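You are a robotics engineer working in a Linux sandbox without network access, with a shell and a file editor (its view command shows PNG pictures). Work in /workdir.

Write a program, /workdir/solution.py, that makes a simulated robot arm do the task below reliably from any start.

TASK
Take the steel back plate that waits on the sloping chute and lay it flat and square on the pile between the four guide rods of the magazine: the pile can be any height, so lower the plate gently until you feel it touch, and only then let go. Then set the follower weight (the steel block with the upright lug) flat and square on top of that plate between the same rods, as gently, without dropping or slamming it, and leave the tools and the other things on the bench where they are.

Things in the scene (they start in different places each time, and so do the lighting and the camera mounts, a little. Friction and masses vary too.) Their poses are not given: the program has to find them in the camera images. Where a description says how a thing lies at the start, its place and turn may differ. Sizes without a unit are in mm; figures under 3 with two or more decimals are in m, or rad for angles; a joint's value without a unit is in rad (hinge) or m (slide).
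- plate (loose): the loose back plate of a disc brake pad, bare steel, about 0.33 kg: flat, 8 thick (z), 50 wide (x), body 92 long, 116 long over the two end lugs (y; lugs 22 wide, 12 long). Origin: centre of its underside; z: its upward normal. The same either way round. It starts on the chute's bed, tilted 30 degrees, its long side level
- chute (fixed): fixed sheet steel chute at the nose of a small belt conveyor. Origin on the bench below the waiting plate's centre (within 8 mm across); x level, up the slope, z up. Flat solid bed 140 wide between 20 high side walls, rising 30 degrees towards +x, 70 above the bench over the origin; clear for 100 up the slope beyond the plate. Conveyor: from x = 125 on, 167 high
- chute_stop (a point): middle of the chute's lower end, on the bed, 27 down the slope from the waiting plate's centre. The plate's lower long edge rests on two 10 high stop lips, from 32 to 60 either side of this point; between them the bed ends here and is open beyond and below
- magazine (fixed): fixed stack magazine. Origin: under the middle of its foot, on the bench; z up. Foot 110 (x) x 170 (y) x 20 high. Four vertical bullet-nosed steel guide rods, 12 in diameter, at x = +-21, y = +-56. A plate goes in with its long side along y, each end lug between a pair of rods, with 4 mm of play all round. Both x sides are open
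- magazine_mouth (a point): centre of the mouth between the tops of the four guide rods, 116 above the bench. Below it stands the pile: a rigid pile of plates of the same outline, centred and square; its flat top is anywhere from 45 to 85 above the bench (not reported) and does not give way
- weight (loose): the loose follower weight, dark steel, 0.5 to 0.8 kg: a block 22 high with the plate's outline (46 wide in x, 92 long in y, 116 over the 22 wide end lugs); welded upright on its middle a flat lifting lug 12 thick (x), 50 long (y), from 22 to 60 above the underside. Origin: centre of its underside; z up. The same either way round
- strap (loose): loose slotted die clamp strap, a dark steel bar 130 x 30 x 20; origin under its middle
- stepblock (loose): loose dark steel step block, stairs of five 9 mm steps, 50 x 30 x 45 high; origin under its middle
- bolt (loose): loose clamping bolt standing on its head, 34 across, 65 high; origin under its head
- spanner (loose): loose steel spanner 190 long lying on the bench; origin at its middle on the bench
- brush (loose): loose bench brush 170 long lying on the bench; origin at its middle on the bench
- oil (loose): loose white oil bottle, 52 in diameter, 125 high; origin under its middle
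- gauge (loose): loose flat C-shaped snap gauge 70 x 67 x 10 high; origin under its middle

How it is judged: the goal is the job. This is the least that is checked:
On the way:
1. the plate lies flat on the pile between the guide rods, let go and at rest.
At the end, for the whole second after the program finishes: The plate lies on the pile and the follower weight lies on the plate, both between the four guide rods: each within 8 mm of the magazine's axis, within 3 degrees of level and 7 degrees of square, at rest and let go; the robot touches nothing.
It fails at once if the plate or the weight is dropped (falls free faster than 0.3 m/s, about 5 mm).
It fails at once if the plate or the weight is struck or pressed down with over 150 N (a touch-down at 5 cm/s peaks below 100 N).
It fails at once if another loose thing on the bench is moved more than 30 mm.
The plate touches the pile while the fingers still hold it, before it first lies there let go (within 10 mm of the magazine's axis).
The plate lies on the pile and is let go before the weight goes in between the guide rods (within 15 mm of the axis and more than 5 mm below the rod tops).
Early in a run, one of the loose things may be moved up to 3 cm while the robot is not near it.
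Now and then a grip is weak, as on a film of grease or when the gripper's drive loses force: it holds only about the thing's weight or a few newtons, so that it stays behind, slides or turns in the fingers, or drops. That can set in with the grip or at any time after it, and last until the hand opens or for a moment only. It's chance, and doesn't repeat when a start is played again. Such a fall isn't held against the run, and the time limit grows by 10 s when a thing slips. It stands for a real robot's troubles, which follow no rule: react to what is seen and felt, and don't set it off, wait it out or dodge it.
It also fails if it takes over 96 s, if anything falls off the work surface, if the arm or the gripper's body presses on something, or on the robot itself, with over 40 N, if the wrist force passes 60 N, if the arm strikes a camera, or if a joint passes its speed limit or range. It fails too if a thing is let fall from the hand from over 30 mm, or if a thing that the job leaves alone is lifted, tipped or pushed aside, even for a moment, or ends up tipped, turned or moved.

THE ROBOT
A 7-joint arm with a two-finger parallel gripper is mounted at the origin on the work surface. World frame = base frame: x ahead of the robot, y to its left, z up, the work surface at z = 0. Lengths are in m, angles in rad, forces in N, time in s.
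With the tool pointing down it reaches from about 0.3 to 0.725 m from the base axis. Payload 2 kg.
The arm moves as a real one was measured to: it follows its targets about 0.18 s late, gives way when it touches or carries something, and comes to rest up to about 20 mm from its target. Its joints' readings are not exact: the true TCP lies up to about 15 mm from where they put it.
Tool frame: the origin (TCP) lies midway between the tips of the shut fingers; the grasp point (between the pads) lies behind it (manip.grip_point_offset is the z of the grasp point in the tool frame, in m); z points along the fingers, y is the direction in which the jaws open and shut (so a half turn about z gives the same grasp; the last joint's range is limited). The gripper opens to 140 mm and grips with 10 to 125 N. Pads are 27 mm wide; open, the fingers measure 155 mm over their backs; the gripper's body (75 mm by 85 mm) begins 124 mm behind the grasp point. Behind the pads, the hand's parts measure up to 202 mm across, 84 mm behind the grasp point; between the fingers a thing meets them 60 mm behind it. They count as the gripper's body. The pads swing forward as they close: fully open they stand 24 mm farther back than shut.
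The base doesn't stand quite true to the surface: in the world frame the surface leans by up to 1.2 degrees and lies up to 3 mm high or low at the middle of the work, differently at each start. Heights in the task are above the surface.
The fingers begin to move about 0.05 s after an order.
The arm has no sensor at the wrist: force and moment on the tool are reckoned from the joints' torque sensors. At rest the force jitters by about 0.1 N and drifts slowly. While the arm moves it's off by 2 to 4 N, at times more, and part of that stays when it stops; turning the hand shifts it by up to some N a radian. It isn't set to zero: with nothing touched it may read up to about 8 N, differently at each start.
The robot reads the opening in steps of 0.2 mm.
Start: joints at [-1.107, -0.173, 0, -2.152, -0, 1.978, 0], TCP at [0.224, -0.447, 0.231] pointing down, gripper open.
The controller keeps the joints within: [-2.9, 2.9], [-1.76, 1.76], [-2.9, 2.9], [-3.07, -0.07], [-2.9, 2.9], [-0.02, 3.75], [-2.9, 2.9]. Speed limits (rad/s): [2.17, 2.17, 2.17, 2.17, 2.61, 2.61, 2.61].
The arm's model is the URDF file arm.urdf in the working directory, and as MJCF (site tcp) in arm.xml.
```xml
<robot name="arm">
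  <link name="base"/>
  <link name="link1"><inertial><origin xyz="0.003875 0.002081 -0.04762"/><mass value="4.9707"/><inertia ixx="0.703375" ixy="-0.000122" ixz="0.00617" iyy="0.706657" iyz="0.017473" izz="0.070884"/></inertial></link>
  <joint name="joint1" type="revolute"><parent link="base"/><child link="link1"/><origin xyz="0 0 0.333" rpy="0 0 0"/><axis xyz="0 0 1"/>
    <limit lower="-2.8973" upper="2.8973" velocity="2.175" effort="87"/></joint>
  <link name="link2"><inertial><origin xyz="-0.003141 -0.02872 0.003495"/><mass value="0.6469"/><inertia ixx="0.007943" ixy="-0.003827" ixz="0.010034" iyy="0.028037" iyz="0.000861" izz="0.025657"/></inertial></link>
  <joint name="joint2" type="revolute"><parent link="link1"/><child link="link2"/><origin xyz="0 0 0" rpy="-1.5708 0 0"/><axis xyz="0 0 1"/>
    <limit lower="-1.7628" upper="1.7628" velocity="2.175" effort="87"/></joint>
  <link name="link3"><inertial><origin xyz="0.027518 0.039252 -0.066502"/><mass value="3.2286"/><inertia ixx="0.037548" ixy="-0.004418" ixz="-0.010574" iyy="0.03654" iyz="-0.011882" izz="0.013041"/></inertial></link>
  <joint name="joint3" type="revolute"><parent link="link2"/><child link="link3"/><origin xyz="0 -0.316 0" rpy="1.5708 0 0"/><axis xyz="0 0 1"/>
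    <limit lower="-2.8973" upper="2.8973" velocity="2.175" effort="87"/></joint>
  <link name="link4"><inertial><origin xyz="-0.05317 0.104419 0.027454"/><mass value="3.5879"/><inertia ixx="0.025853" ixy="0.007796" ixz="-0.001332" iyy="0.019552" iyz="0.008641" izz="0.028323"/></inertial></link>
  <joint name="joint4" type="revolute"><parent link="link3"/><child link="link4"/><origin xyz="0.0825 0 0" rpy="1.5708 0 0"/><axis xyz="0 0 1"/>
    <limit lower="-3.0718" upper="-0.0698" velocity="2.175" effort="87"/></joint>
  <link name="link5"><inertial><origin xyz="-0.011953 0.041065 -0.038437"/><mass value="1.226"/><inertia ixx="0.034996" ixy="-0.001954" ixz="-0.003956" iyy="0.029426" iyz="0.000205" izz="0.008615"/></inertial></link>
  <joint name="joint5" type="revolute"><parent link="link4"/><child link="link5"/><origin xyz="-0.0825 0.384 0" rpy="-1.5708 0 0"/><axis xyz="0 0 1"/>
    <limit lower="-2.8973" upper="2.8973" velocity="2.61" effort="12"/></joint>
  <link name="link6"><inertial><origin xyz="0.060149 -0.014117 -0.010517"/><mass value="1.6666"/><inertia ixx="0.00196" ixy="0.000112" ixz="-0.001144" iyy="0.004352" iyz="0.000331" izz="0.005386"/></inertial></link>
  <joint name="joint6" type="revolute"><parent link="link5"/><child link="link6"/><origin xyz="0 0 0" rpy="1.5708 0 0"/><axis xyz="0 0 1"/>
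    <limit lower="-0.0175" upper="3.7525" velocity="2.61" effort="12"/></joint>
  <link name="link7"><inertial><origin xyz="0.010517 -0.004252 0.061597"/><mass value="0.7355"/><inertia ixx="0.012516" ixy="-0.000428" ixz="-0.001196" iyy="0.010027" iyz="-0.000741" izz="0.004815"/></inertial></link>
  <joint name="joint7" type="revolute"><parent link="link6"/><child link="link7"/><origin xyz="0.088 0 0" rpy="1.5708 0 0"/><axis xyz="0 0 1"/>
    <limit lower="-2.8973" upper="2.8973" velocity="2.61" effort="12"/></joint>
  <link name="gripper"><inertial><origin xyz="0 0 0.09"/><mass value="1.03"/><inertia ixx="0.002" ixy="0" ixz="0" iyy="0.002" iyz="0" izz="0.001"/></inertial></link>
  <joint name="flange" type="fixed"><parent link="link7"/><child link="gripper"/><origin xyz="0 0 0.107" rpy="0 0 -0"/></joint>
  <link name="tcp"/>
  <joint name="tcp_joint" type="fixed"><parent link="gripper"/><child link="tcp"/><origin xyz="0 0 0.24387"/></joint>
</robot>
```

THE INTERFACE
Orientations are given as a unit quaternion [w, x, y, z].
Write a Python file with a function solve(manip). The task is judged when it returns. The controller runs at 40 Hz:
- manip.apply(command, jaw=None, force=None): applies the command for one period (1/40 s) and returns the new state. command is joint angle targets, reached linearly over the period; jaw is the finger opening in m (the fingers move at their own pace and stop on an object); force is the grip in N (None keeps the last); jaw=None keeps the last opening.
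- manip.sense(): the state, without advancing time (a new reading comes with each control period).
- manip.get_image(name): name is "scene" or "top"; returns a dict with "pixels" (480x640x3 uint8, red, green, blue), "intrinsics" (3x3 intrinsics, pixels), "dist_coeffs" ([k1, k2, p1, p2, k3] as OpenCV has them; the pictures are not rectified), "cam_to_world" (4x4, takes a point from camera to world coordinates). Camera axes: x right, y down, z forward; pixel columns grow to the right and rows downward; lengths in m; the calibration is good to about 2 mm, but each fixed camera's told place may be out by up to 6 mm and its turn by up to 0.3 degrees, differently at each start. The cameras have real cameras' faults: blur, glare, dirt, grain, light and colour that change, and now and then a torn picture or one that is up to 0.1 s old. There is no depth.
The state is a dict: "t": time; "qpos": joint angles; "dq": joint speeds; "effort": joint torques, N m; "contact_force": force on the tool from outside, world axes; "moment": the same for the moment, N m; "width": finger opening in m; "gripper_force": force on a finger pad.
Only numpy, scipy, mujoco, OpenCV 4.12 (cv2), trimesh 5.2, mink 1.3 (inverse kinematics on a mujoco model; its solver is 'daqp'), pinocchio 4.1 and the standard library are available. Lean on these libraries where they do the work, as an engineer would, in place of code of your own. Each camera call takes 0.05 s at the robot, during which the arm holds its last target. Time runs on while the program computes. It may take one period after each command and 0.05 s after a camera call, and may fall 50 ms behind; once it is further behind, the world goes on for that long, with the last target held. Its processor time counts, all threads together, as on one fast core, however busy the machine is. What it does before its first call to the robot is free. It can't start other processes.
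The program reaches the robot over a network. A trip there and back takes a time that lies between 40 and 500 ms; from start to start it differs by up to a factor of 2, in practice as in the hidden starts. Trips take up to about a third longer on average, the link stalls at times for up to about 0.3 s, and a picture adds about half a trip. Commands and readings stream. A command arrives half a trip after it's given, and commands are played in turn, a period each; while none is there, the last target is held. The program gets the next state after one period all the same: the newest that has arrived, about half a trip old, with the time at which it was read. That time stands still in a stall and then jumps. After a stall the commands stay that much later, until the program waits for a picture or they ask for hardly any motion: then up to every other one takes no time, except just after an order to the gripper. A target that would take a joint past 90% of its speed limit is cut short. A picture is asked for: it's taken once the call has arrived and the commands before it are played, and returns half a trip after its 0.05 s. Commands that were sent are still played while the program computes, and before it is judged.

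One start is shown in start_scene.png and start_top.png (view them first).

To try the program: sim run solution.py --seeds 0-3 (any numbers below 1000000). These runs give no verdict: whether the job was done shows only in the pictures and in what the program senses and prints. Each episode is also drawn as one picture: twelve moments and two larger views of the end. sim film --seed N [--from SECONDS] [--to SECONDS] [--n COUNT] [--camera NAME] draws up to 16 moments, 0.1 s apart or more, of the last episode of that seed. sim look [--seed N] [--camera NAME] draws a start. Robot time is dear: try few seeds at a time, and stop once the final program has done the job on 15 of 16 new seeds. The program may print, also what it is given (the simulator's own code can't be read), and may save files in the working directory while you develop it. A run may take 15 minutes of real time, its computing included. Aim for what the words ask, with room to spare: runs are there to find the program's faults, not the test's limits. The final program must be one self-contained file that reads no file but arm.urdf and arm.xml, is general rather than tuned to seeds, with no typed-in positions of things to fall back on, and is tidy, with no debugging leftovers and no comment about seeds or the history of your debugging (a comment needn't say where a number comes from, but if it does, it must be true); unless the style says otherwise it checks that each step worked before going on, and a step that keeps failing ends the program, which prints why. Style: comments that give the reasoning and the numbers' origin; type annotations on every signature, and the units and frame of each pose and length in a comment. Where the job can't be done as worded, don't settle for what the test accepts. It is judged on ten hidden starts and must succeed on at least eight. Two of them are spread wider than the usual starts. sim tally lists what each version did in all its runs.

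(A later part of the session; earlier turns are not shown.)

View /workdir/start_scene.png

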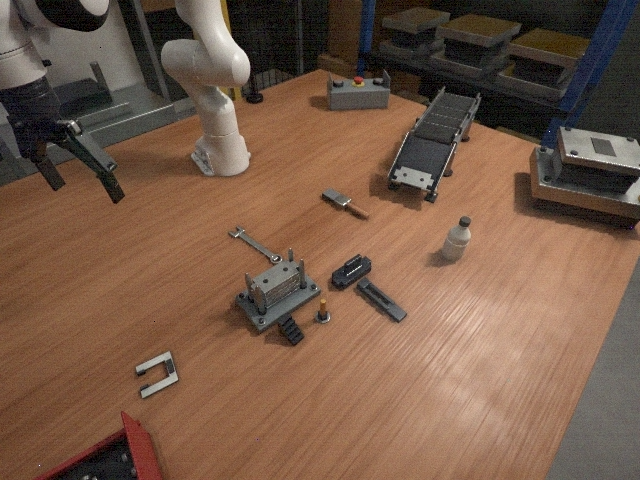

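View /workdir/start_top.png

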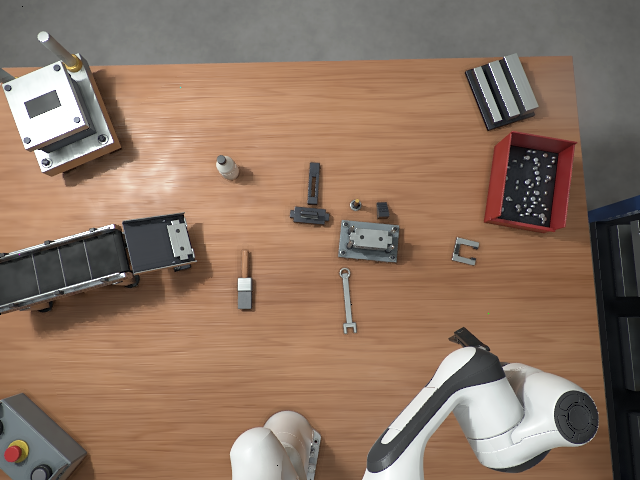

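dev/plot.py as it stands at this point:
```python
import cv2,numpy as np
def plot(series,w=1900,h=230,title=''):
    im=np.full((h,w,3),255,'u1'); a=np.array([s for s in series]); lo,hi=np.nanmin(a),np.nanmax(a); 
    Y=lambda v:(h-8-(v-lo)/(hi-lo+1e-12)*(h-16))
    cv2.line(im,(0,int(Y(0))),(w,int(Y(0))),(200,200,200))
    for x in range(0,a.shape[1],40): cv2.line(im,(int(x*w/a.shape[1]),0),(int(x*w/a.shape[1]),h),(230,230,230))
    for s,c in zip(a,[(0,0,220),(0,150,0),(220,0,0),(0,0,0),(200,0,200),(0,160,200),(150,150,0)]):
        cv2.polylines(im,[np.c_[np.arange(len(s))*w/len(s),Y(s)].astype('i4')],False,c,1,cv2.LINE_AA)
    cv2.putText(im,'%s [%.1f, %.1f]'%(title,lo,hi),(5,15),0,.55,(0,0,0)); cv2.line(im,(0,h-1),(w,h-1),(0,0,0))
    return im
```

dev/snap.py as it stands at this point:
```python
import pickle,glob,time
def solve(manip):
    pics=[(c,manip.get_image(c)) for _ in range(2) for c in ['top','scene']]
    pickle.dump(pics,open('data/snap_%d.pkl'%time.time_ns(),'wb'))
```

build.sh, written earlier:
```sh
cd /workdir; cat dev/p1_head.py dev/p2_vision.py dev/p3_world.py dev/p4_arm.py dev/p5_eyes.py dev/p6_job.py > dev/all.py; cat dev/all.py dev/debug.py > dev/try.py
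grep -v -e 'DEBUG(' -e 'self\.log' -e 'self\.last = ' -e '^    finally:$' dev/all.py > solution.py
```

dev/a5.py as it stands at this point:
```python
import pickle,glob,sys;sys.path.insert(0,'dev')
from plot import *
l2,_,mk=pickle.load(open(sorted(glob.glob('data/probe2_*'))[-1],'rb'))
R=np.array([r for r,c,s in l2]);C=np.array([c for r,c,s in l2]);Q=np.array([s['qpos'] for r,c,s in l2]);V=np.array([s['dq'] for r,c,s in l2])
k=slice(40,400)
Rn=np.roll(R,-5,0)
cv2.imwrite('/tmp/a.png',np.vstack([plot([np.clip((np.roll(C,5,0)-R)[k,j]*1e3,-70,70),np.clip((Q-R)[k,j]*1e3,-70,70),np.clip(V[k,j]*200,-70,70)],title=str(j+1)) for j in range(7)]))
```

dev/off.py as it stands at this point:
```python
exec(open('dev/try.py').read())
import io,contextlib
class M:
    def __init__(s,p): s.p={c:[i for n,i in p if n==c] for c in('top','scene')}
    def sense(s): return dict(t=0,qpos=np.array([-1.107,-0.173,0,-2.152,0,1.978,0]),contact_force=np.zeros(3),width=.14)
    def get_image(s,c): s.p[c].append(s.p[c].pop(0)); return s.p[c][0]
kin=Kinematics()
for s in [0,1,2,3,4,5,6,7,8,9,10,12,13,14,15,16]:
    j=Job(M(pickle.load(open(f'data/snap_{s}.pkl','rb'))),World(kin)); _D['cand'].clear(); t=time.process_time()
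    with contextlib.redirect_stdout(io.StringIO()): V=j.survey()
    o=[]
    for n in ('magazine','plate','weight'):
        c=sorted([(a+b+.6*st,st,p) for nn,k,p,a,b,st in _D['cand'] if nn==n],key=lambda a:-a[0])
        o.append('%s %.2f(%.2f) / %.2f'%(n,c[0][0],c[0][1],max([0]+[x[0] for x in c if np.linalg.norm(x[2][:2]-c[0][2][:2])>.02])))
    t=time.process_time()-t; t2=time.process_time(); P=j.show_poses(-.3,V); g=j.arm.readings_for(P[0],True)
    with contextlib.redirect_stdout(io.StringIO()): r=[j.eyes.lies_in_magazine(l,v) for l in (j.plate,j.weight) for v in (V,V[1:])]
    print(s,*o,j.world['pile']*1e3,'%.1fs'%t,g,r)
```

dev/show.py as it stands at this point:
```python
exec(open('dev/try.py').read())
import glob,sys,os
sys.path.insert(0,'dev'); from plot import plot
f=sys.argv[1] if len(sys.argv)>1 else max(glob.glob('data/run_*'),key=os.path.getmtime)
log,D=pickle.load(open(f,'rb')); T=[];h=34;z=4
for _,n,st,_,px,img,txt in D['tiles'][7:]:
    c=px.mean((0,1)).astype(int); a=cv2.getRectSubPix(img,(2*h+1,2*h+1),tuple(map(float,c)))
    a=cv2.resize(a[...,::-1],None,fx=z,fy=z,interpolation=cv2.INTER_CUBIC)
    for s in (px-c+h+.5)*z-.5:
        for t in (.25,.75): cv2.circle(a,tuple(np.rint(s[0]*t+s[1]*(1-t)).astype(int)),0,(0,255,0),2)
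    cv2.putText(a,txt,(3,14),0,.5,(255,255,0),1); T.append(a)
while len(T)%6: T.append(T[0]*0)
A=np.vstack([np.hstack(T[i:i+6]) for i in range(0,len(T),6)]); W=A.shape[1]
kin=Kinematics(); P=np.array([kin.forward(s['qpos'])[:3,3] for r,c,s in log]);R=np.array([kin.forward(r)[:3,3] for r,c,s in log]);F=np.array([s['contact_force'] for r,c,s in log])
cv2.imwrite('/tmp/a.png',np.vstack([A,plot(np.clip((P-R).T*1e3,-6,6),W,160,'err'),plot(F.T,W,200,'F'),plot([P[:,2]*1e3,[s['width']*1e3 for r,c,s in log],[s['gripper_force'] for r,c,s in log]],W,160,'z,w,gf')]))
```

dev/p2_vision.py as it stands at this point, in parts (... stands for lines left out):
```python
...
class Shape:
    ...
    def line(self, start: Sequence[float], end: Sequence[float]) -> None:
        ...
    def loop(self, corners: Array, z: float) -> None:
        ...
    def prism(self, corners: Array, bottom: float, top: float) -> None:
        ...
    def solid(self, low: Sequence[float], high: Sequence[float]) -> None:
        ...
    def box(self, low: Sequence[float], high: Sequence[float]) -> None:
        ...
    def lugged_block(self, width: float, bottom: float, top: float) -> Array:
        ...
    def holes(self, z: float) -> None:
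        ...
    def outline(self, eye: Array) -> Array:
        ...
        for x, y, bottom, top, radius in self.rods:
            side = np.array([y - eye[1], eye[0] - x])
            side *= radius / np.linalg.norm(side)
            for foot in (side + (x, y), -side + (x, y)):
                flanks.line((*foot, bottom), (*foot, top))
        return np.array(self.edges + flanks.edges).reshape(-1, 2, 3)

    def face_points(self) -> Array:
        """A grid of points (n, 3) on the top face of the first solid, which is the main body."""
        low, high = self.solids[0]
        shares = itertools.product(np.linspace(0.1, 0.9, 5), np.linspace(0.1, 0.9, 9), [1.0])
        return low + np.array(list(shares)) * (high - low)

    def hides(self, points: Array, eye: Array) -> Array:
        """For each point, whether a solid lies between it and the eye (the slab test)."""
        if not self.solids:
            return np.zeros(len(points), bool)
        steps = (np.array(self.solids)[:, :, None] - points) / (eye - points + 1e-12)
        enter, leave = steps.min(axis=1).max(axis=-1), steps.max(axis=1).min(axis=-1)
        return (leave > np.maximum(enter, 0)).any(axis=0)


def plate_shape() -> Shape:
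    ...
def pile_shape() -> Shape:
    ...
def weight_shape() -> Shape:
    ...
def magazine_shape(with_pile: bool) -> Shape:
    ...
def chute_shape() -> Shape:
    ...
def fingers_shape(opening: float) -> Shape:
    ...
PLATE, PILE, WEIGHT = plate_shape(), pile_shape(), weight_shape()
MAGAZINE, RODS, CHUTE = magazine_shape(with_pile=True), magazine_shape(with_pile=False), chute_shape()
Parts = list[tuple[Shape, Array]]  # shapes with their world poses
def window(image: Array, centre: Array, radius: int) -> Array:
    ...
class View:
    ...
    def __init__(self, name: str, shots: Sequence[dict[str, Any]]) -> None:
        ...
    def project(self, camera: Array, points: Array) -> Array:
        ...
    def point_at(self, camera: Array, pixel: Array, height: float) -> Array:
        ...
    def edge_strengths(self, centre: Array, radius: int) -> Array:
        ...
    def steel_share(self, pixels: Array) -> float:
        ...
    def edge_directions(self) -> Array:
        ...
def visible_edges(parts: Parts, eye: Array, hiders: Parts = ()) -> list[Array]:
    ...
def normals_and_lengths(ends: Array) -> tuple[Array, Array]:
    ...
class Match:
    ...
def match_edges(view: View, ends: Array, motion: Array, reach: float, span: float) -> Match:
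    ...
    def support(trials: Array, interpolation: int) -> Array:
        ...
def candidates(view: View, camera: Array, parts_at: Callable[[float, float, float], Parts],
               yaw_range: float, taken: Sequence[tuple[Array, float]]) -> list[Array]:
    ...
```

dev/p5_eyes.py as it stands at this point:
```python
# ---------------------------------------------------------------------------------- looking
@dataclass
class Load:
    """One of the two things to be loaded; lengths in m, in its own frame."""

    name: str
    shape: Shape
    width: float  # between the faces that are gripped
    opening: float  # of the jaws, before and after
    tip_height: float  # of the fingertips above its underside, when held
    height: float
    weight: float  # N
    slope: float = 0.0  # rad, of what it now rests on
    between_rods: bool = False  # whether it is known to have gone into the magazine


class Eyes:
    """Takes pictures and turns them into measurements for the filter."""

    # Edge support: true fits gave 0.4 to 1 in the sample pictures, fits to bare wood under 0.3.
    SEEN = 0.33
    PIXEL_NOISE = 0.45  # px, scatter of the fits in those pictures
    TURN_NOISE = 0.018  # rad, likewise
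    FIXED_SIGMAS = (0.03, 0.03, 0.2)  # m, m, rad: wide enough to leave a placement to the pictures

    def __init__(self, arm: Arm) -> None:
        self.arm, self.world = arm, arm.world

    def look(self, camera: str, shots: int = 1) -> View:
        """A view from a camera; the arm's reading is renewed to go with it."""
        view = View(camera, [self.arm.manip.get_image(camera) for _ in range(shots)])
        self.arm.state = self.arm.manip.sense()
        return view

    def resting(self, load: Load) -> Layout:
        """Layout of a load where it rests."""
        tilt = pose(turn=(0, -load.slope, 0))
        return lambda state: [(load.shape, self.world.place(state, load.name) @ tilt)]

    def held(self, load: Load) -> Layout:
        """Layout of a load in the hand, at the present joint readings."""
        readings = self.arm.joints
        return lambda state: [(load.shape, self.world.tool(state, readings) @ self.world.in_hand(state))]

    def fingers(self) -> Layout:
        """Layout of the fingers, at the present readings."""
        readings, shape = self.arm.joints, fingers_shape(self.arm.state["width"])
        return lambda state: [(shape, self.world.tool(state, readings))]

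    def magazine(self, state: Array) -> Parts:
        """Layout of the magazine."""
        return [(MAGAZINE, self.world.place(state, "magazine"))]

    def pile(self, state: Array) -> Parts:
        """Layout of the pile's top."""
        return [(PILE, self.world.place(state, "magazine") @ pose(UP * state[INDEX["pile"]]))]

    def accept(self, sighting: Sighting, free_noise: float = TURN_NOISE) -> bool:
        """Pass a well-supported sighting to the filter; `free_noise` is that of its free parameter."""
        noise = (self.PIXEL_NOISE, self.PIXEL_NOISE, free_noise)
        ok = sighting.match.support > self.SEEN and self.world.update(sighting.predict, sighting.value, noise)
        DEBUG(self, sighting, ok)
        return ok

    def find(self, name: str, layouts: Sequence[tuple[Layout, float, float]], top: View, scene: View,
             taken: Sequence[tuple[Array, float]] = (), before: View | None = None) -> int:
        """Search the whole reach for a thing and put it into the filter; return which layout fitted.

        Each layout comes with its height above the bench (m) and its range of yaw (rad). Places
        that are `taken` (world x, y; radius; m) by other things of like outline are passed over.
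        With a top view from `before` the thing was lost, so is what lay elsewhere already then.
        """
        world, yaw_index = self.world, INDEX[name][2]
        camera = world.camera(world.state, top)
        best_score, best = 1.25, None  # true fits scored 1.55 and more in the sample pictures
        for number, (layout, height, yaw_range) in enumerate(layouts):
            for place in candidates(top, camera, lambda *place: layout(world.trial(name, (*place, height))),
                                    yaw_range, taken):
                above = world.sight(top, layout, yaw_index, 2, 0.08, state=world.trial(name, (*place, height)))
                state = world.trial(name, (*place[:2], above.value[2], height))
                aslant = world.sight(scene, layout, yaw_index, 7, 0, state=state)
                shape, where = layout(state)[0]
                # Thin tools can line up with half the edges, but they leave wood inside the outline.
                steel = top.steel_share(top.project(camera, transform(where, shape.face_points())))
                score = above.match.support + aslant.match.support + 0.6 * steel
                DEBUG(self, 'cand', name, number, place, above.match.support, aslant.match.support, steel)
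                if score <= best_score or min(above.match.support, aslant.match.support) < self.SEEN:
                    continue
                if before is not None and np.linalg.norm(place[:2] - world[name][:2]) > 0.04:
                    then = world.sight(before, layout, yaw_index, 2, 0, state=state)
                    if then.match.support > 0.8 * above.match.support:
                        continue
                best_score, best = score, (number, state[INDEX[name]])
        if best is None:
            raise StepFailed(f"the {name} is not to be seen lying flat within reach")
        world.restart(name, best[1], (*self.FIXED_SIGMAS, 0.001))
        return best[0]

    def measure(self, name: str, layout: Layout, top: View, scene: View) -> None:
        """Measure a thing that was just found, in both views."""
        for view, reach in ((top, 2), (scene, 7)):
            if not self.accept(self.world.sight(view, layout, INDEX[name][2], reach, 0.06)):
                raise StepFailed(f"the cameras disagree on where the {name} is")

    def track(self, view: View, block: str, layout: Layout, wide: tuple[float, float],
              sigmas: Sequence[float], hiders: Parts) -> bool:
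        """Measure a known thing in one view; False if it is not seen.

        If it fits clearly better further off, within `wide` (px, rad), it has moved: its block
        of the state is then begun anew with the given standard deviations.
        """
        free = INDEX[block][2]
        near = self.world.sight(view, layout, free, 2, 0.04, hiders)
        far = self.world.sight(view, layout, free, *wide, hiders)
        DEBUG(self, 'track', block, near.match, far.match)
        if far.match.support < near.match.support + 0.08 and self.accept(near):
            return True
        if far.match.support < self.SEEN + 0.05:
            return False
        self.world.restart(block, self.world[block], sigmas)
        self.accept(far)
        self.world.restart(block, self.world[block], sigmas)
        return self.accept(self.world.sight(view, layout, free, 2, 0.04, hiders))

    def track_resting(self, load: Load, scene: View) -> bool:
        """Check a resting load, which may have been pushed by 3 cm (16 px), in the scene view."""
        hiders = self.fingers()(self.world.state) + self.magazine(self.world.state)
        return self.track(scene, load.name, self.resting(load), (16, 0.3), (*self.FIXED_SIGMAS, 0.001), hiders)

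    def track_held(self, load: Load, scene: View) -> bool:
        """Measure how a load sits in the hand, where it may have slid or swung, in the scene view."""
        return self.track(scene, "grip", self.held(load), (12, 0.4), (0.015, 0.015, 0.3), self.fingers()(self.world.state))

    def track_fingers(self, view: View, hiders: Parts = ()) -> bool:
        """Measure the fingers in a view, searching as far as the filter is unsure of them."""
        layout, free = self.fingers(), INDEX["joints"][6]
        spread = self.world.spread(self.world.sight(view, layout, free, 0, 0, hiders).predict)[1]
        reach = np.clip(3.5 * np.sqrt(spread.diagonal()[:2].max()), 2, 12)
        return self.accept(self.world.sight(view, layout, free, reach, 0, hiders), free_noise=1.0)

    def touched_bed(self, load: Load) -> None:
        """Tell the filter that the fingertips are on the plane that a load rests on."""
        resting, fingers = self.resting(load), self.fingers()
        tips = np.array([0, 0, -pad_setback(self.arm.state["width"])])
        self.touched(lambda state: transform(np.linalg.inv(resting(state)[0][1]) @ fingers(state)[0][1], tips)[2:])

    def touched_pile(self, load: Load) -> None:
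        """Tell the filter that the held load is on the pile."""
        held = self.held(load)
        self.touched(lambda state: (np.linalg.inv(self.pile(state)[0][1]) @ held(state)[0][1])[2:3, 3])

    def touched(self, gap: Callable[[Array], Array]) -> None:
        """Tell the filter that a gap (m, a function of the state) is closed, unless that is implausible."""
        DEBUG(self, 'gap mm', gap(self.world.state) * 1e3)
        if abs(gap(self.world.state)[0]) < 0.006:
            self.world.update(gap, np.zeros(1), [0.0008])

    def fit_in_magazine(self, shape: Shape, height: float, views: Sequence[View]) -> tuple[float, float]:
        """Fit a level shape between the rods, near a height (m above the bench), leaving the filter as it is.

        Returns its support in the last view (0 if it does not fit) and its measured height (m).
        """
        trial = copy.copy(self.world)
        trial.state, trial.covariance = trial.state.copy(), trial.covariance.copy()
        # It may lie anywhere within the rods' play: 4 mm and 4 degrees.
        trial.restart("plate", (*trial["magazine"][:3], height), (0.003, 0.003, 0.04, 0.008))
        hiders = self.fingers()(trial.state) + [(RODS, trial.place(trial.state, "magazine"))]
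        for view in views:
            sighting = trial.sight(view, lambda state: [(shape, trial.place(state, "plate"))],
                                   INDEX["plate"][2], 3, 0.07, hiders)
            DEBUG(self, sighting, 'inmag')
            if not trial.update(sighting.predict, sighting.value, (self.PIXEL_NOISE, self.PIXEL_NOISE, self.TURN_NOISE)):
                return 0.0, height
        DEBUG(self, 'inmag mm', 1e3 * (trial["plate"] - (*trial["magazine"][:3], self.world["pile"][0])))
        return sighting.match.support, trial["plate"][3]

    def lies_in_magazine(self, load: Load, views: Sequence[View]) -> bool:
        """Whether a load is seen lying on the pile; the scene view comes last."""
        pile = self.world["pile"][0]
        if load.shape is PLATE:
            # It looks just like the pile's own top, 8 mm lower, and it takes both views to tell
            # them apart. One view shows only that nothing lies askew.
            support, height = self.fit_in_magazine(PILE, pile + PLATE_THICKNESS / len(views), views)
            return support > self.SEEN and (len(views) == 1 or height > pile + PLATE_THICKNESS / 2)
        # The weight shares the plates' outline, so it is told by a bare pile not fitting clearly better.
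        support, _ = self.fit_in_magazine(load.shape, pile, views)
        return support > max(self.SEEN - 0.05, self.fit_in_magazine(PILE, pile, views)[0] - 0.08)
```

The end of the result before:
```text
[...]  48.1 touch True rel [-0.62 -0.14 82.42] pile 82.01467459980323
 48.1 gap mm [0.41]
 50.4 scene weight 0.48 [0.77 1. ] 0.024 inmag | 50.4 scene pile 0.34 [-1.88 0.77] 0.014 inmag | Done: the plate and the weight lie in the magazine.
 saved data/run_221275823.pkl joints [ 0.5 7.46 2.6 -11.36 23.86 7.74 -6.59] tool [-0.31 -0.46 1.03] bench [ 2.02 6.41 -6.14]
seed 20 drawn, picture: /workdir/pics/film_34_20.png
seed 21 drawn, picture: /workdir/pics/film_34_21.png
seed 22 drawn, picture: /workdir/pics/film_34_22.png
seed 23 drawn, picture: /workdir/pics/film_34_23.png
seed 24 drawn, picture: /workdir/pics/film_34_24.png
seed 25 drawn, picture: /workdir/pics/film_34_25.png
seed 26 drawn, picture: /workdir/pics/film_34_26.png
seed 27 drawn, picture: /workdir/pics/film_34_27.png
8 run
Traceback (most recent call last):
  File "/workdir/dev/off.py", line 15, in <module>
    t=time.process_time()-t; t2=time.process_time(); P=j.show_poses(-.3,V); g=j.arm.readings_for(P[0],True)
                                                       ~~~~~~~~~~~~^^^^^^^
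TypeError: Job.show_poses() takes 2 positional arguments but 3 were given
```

```bash
cd /workdir; sed -i 's/P=j.show_poses(-.3,V)/j.first_views=V; P=j.show_poses(-.3)/' dev/off.py; python - <<'E'
import pickle,cv2,numpy as np,sys
sys.path.insert(0,'dev'); from plot import plot
np.set_printoptions(precision=2,suppress=True,linewidth=200)
log,D=pickle.load(open('data/run_221296374.pkl','rb'))
S=D['shots']
for x in [c for c in D['cand'] if c[0]=='weight'][:20]: print(x[2],np.array(x[3:]))
def ov(t):
    a=cv2.resize(t[5][...,::-1],None,fx=3,fy=3,interpolation=cv2.INTER_CUBIC)
    for s in t[4]: cv2.circle(a,tuple(np.rint((s.mean(0)+.5)*3-.5).astype(int)),0,(0,255,0),2)
    return a[400:1100,500:1450]
A=np.hstack([ov(D['tiles'][12]),ov(D['tiles'][13])])
log,D=pickle.load(open('data/run_221292507.pkl','rb')); print(D['ev'])
i=[n for n,e in D['ev'] if e=='width'][0]; L=[s for r,c,s in log[i-80:i+160]]
cv2.imwrite('/tmp/a.png',np.vstack([A,plot(np.array([s['contact_force'] for s in L]).T,title='F'),plot([[s['width']*1e3 for s in L],[s['gripper_force'] for s in L]],title='w gf')]))
E
sim film --seed 26 --from 17.5 --to 21 --n 8 --camera scene
```

View /tmp/a.png

```text
[ 0.62 -0.01  1.78] [0.51 0.33 0.77]
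[ 0.54 -0.05  0.31] [0.49 0.63 1.  ]
[ 0.62 -0.01  1.78] [0.53 0.34 0.78]
[ 0.42 -0.19  1.68] [0.59 0.32 0.42]
[ 0.52 -0.04  0.31] [0.38 0.62 0.8 ]
[ 0.38 -0.19  1.57] [0.7  0.41 0.47]
[0.36 0.04 1.36] [0.66 0.66 0.86]
[0.36 0.61 0.1 ] [0.39 0.28 0.7 ]
[0.45 0.48 0.31] [0.38 0.05 1.  ]
[ 0.56 -0.49  2.93] [0.47 0.34 0.57]
[ 0.62 -0.01  1.68] [0.53 0.35 0.79]
[ 0.54 -0.05  0.31] [0.5  0.63 1.  ]
[ 0.62 -0.01  1.78] [0.54 0.34 0.77]
[ 0.42 -0.19  1.68] [0.59 0.32 0.42]
[ 0.52 -0.04  0.31] [0.39 0.61 0.82]
[0.36 0.04 1.36] [0.67 0.65 0.84]
[ 0.38 -0.19  1.57] [0.69 0.38 0.47]
[0.45 0.48 0.31] [0.39 0.05 1.  ]
[0.36 0.6  0.1 ] [0.39 0.25 0.69]
[0.39 0.61 0.42] [0.34 0.09 1.  ]
[(426, 'gap mm'), (426, 'bed depth mm'), (492, 'width'), (510, 'grip'), (703, 'inmag mm'), (979, 'gap mm'), (979, 'bed depth mm'), (1049, 'width'), (1067, 'grip'), (1246, 'grip'), (1427, 'touch'), (1427, 'gap mm'), (1512, 'inmag mm'), (1770, 'width'), (1788, 'grip'), (1933, 'grip'), (2107, 'touch'), (2107, 'gap mm'), (2182, 'inmag mm'), (2182, 'inmag mm')]
picture: /workdir/pics/part_0_26.png
```

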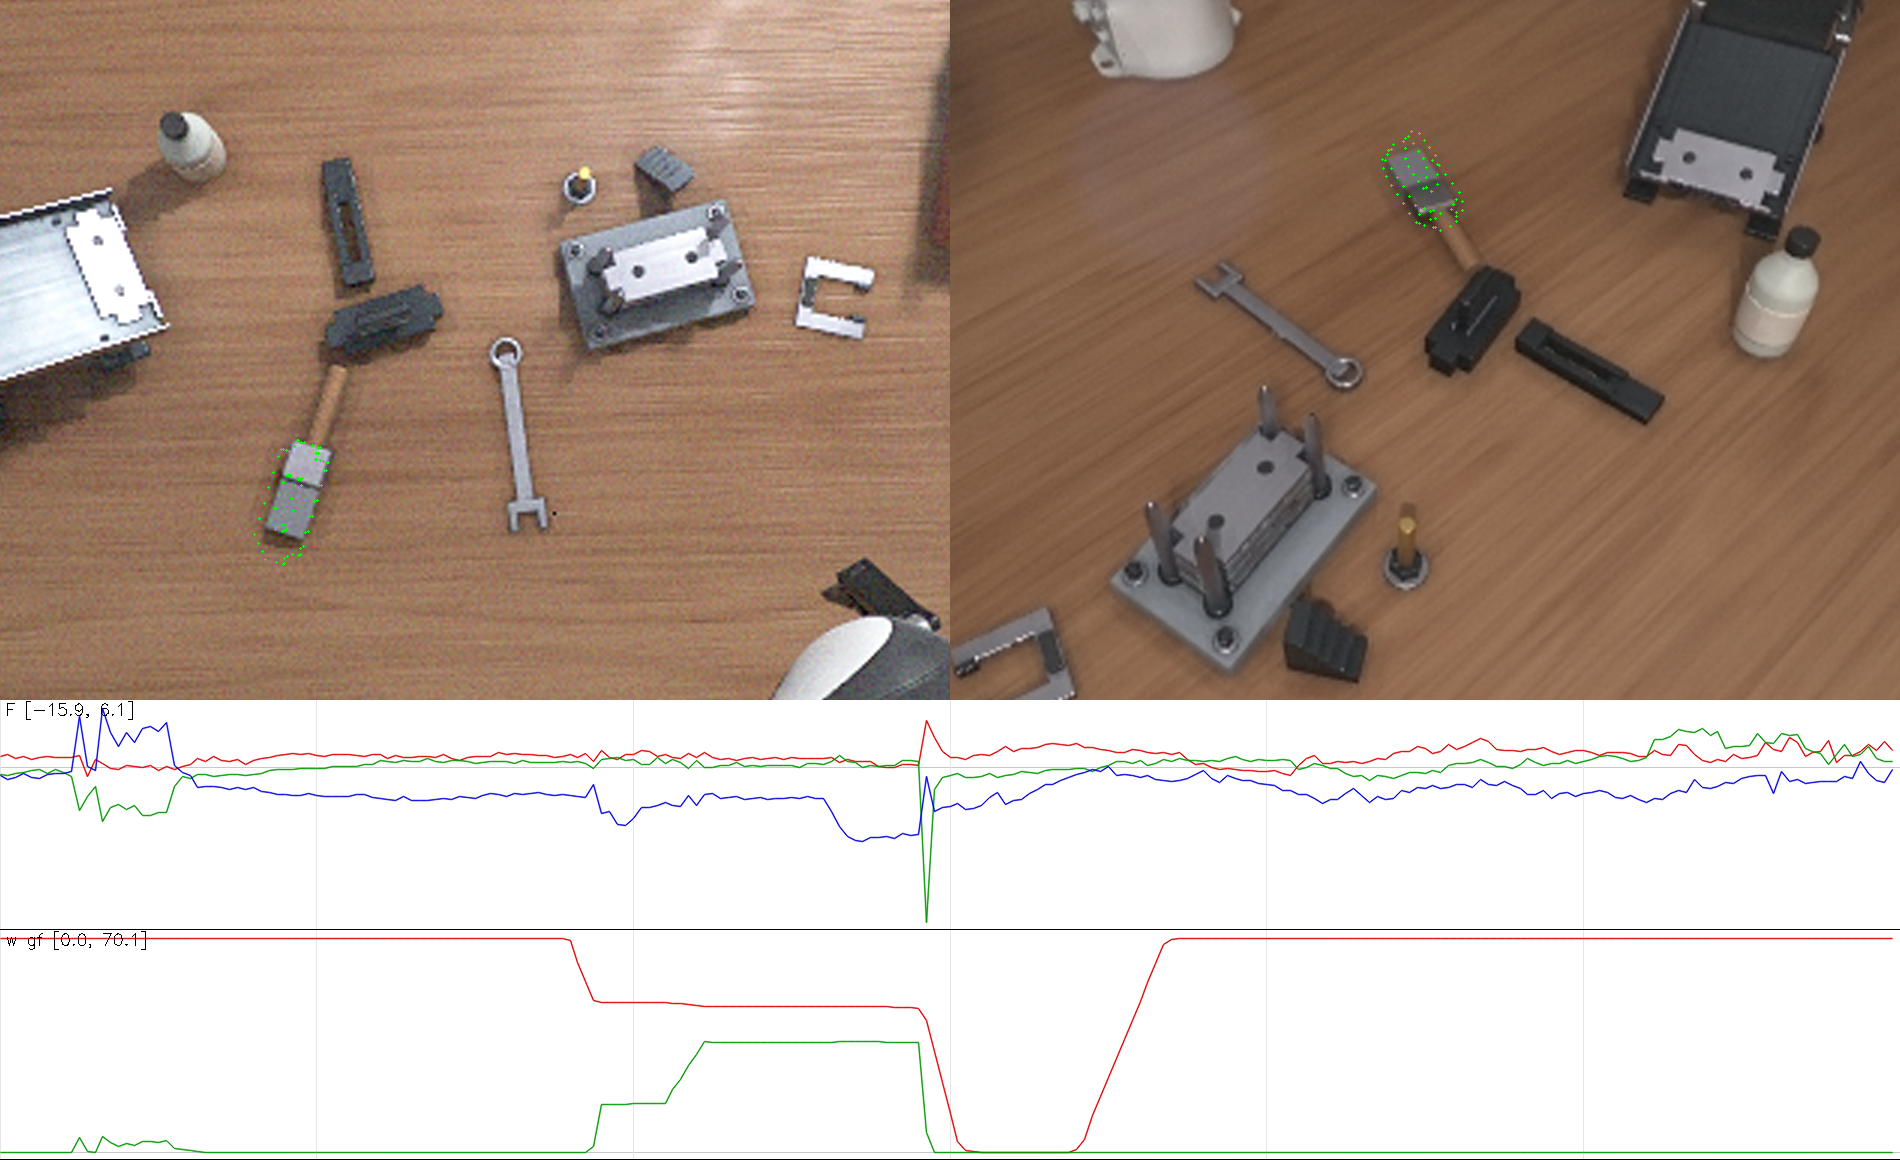

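```bash
cd /workdir; sim run dev/snap.py --seeds 100-139 | grep -c ' ran '; python - <<'E'
import glob,pickle,os
def sub(s,a,b):
    assert a in s,a
    return s.replace(a,b)
for f in glob.glob('data/run_*'):
    try: log,D=pickle.load(open(f,'rb'))
    except Exception: continue
    S=D['shots']; pickle.dump([('top',S[0][1][0]),('scene',S[1][1][0]),('top',S[0][1][1]),('scene',S[1][1][1])],open('data/snap_r'+f[-13:],'wb'))
s=open('dev/p2_vision.py').read()
a=s.index('    def face_points'); b=s.index('    def hides(')
s=s[:a]+'''    def face_points(self) -> tuple[Array, Array]:
        """Points (n, 3) at the height of the main body's top: just inside its outline, and just outside."""
        top = self.solids[0][1, 2]
        low, high = np.array([solid[:, :2] for solid in self.solids]).transpose(1, 0, 2)
        grid = np.mgrid[-0.08:0.0801:0.004, -0.108:0.1081:0.004].reshape(2, -1).T
        # How far each point is outside the nearest solid; negative inside.
        gap = np.maximum(low - grid[:, None], grid[:, None] - high).max(axis=2).min(axis=1)
        points = np.c_[grid, np.full(len(grid), top)]
        return points[(gap > -0.011) & (gap < -0.003)], points[(gap > 0.008) & (gap < 0.014)]

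'''+s[b:]
open('dev/p2_vision.py','w').write(s)
s=open('dev/p5_eyes.py').read()
a=s.index('                shape, where = layout(state)[0]'); b=s.index("                if score <= best_score")
s=s[:a]+'''                # Tools can line up with half the edges, but they leave wood inside the outline;
                # large grey things leave none around it. Only the chute's plate has steel around it.
                shape, where = layout(state)[0]
                inside, around = (top.steel_share(top.project(camera, transform(where, points)) + above.match.shift)
                                  for points in shape.face_points())
                score = above.match.support + aslant.match.support + 2 * (inside - 1) - (0 if height else around / 2)
                DEBUG(self, 'cand', name, number, place, above.match.support, aslant.match.support, inside, around, score)
'''+s[b:]
s=sub(s,"1.25, None  # true fits scored 1.55 and more in the sample pictures","0.5, None  # well under the score of any true fit in the sample pictures")
open('dev/p5_eyes.py','w').write(s)
E
cat > dev/off.py <<'E'
exec(open('dev/try.py').read())
import io,contextlib,glob
class M:
    def __init__(s,p): s.p={c:[i for n,i in p if n==c] for c in('top','scene')}
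    def sense(s): return dict(t=0,qpos=np.array([-1.107,-0.173,0,-2.152,0,1.978,0]),contact_force=np.zeros(3),width=.14)
    def get_image(s,c): s.p[c].append(s.p[c].pop(0)); return s.p[c][0]
kin=Kinematics()
def one(f):
    j=Job(M(pickle.load(open(f,'rb'))),World(kin)); _D['cand'].clear(); _D['tiles'].clear(); _D['shots'].clear(); t=time.process_time()
    try:
        with contextlib.redirect_stdout(io.StringIO()): V=j.survey()
    except StepFailed as e: return f,str(e),None,None
    o=[];t=time.process_time()-t
    for n in ('magazine','plate','weight'):
        c=sorted([x for x in _D['cand'] if x[0]==n],key=lambda a:-a[-1])
        o+=[c[0][-1],c[0][-1]-max([-1]+[x[-1] for x in c if np.linalg.norm(x[2][:2]-c[0][2][:2])>.008 or (n=='plate' and abs(x[2][2]-c[0][2][2])>1)]),min(c[0][3:5]),c[0][5]]
    T=[]
    for k in (1,4,5,6):
        _,n,st,_,px,img,txt=_D['tiles'][k if k!=1 else 2];h=27;z=2
        c=px.mean((0,1)).astype(int); a=cv2.resize(cv2.getRectSubPix(img,(2*h+1,2*h+1),tuple(map(float,c)))[...,::-1],None,fx=z,fy=z,interpolation=cv2.INTER_CUBIC)
        for s in (px-c+h+.5)*z-.5: cv2.circle(a,tuple(np.rint(s.mean(0)).astype(int)),0,(0,255,0),1)
        T.append(a)
    sup=[float(x[-1].split()[1]) for x in _D['tiles']]
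    with contextlib.redirect_stdout(io.StringIO()): r=[j.eyes.lies_in_magazine(l,v) for l,v in ((j.plate,V),(j.weight,V),(j.weight,V[1:]))]
    return f,np.array(o+[j.world['pile'][0]*1e3,np.linalg.norm(j.world['bench'][1:])*1e3,t,min(sup)]),r,np.hstack(T)
if __name__=='__main__':
    from multiprocessing import Pool
    R=Pool(4).map(one,sorted(glob.glob('data/snap_*'))); G=[r for r in R if r[2] is not None]
    for f,o,r,_ in R:
        if r is None or any(r) or o[[1,5,9]].min()<.2 or o[13]>22 or o[15]<.38: print(f[-14:],o,r)
    A=np.array([r[1] for r in G]); print(len(G),len(R)); print(A.min(0),np.median(A,0),A.max(0),sep='\n')
    T=[r[3] for r in G]; T+=[T[0]*0]*(-len(T)%4); cv2.imwrite('/tmp/a.png',np.vstack([np.hstack(T[i:i+4]) for i in range(0,len(T),4)]))
E
sh dev/build.sh; OMP_NUM_THREADS=1 python dev/off.py
```

View /tmp/a.png

```text
40
4253689524.pkl [ 1.08  0.69  0.48  1.    1.77  0.95  0.84  1.    1.39  0.88  0.69  1.   81.9   7.31  2.74  0.34] [np.False_, False, False]
4722743266.pkl [ 1.12  0.79  0.42  1.    1.76  0.9   0.87  1.    1.01  1.01  0.51  1.   71.83 18.59  2.85  0.42] [np.True_, False, False]
9540168539.pkl [ 1.07  0.1   0.5   1.    1.73  0.93  0.86  1.    1.18  0.81  0.62  1.   64.4   4.06  2.82  0.37] [np.False_, False, False]
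0016783150.pkl [ 1.22  0.04  0.59  1.    1.72  0.95  0.8   1.    1.51  1.    0.73  1.   56.49  1.78  2.84  0.52] [np.False_, False, False]
0045050753.pkl the pile's top is not to be seen None
1437617390.pkl the cameras disagree on where the weight is None
5559573794.pkl [ 1.05  0.67  0.39  1.    1.64  0.96  0.75  1.    1.2   0.96  0.61  1.   64.6   9.55  2.89  0.35] [np.False_, True, True]
6258306962.pkl [ 0.86  0.54  0.36  1.    1.88  0.98  0.92  1.    1.41  1.42  0.7   1.   50.96  7.1   2.76  0.37] [np.False_, False, False]
1602037204.pkl [ 0.95  0.6   0.41  1.    1.81  1.06  0.88  1.    0.98  0.48  0.57  0.96 72.62 14.93  2.66  0.38] [np.True_, False, False]
3415432004.pkl [ 1.03  0.69  0.47  1.    1.82  1.04  0.91  1.    1.16  0.96  0.59  1.   71.29  5.36  2.97  0.37] [np.False_, False, False]
69 71
[ 0.76  0.04  0.36  1.    1.37  0.46  0.64  1.    0.94  0.25  0.46  0.96 45.26  0.88  2.57  0.34]
[ 1.03  0.67  0.45  1.    1.73  0.93  0.83  1.    1.21  0.96  0.6   1.   64.4   5.47  2.92  0.46]
[ 1.22  1.    0.59  1.    1.98  1.16  0.96  1.    1.51  1.99  0.73  1.   86.09 18.74  3.08  0.52]
```

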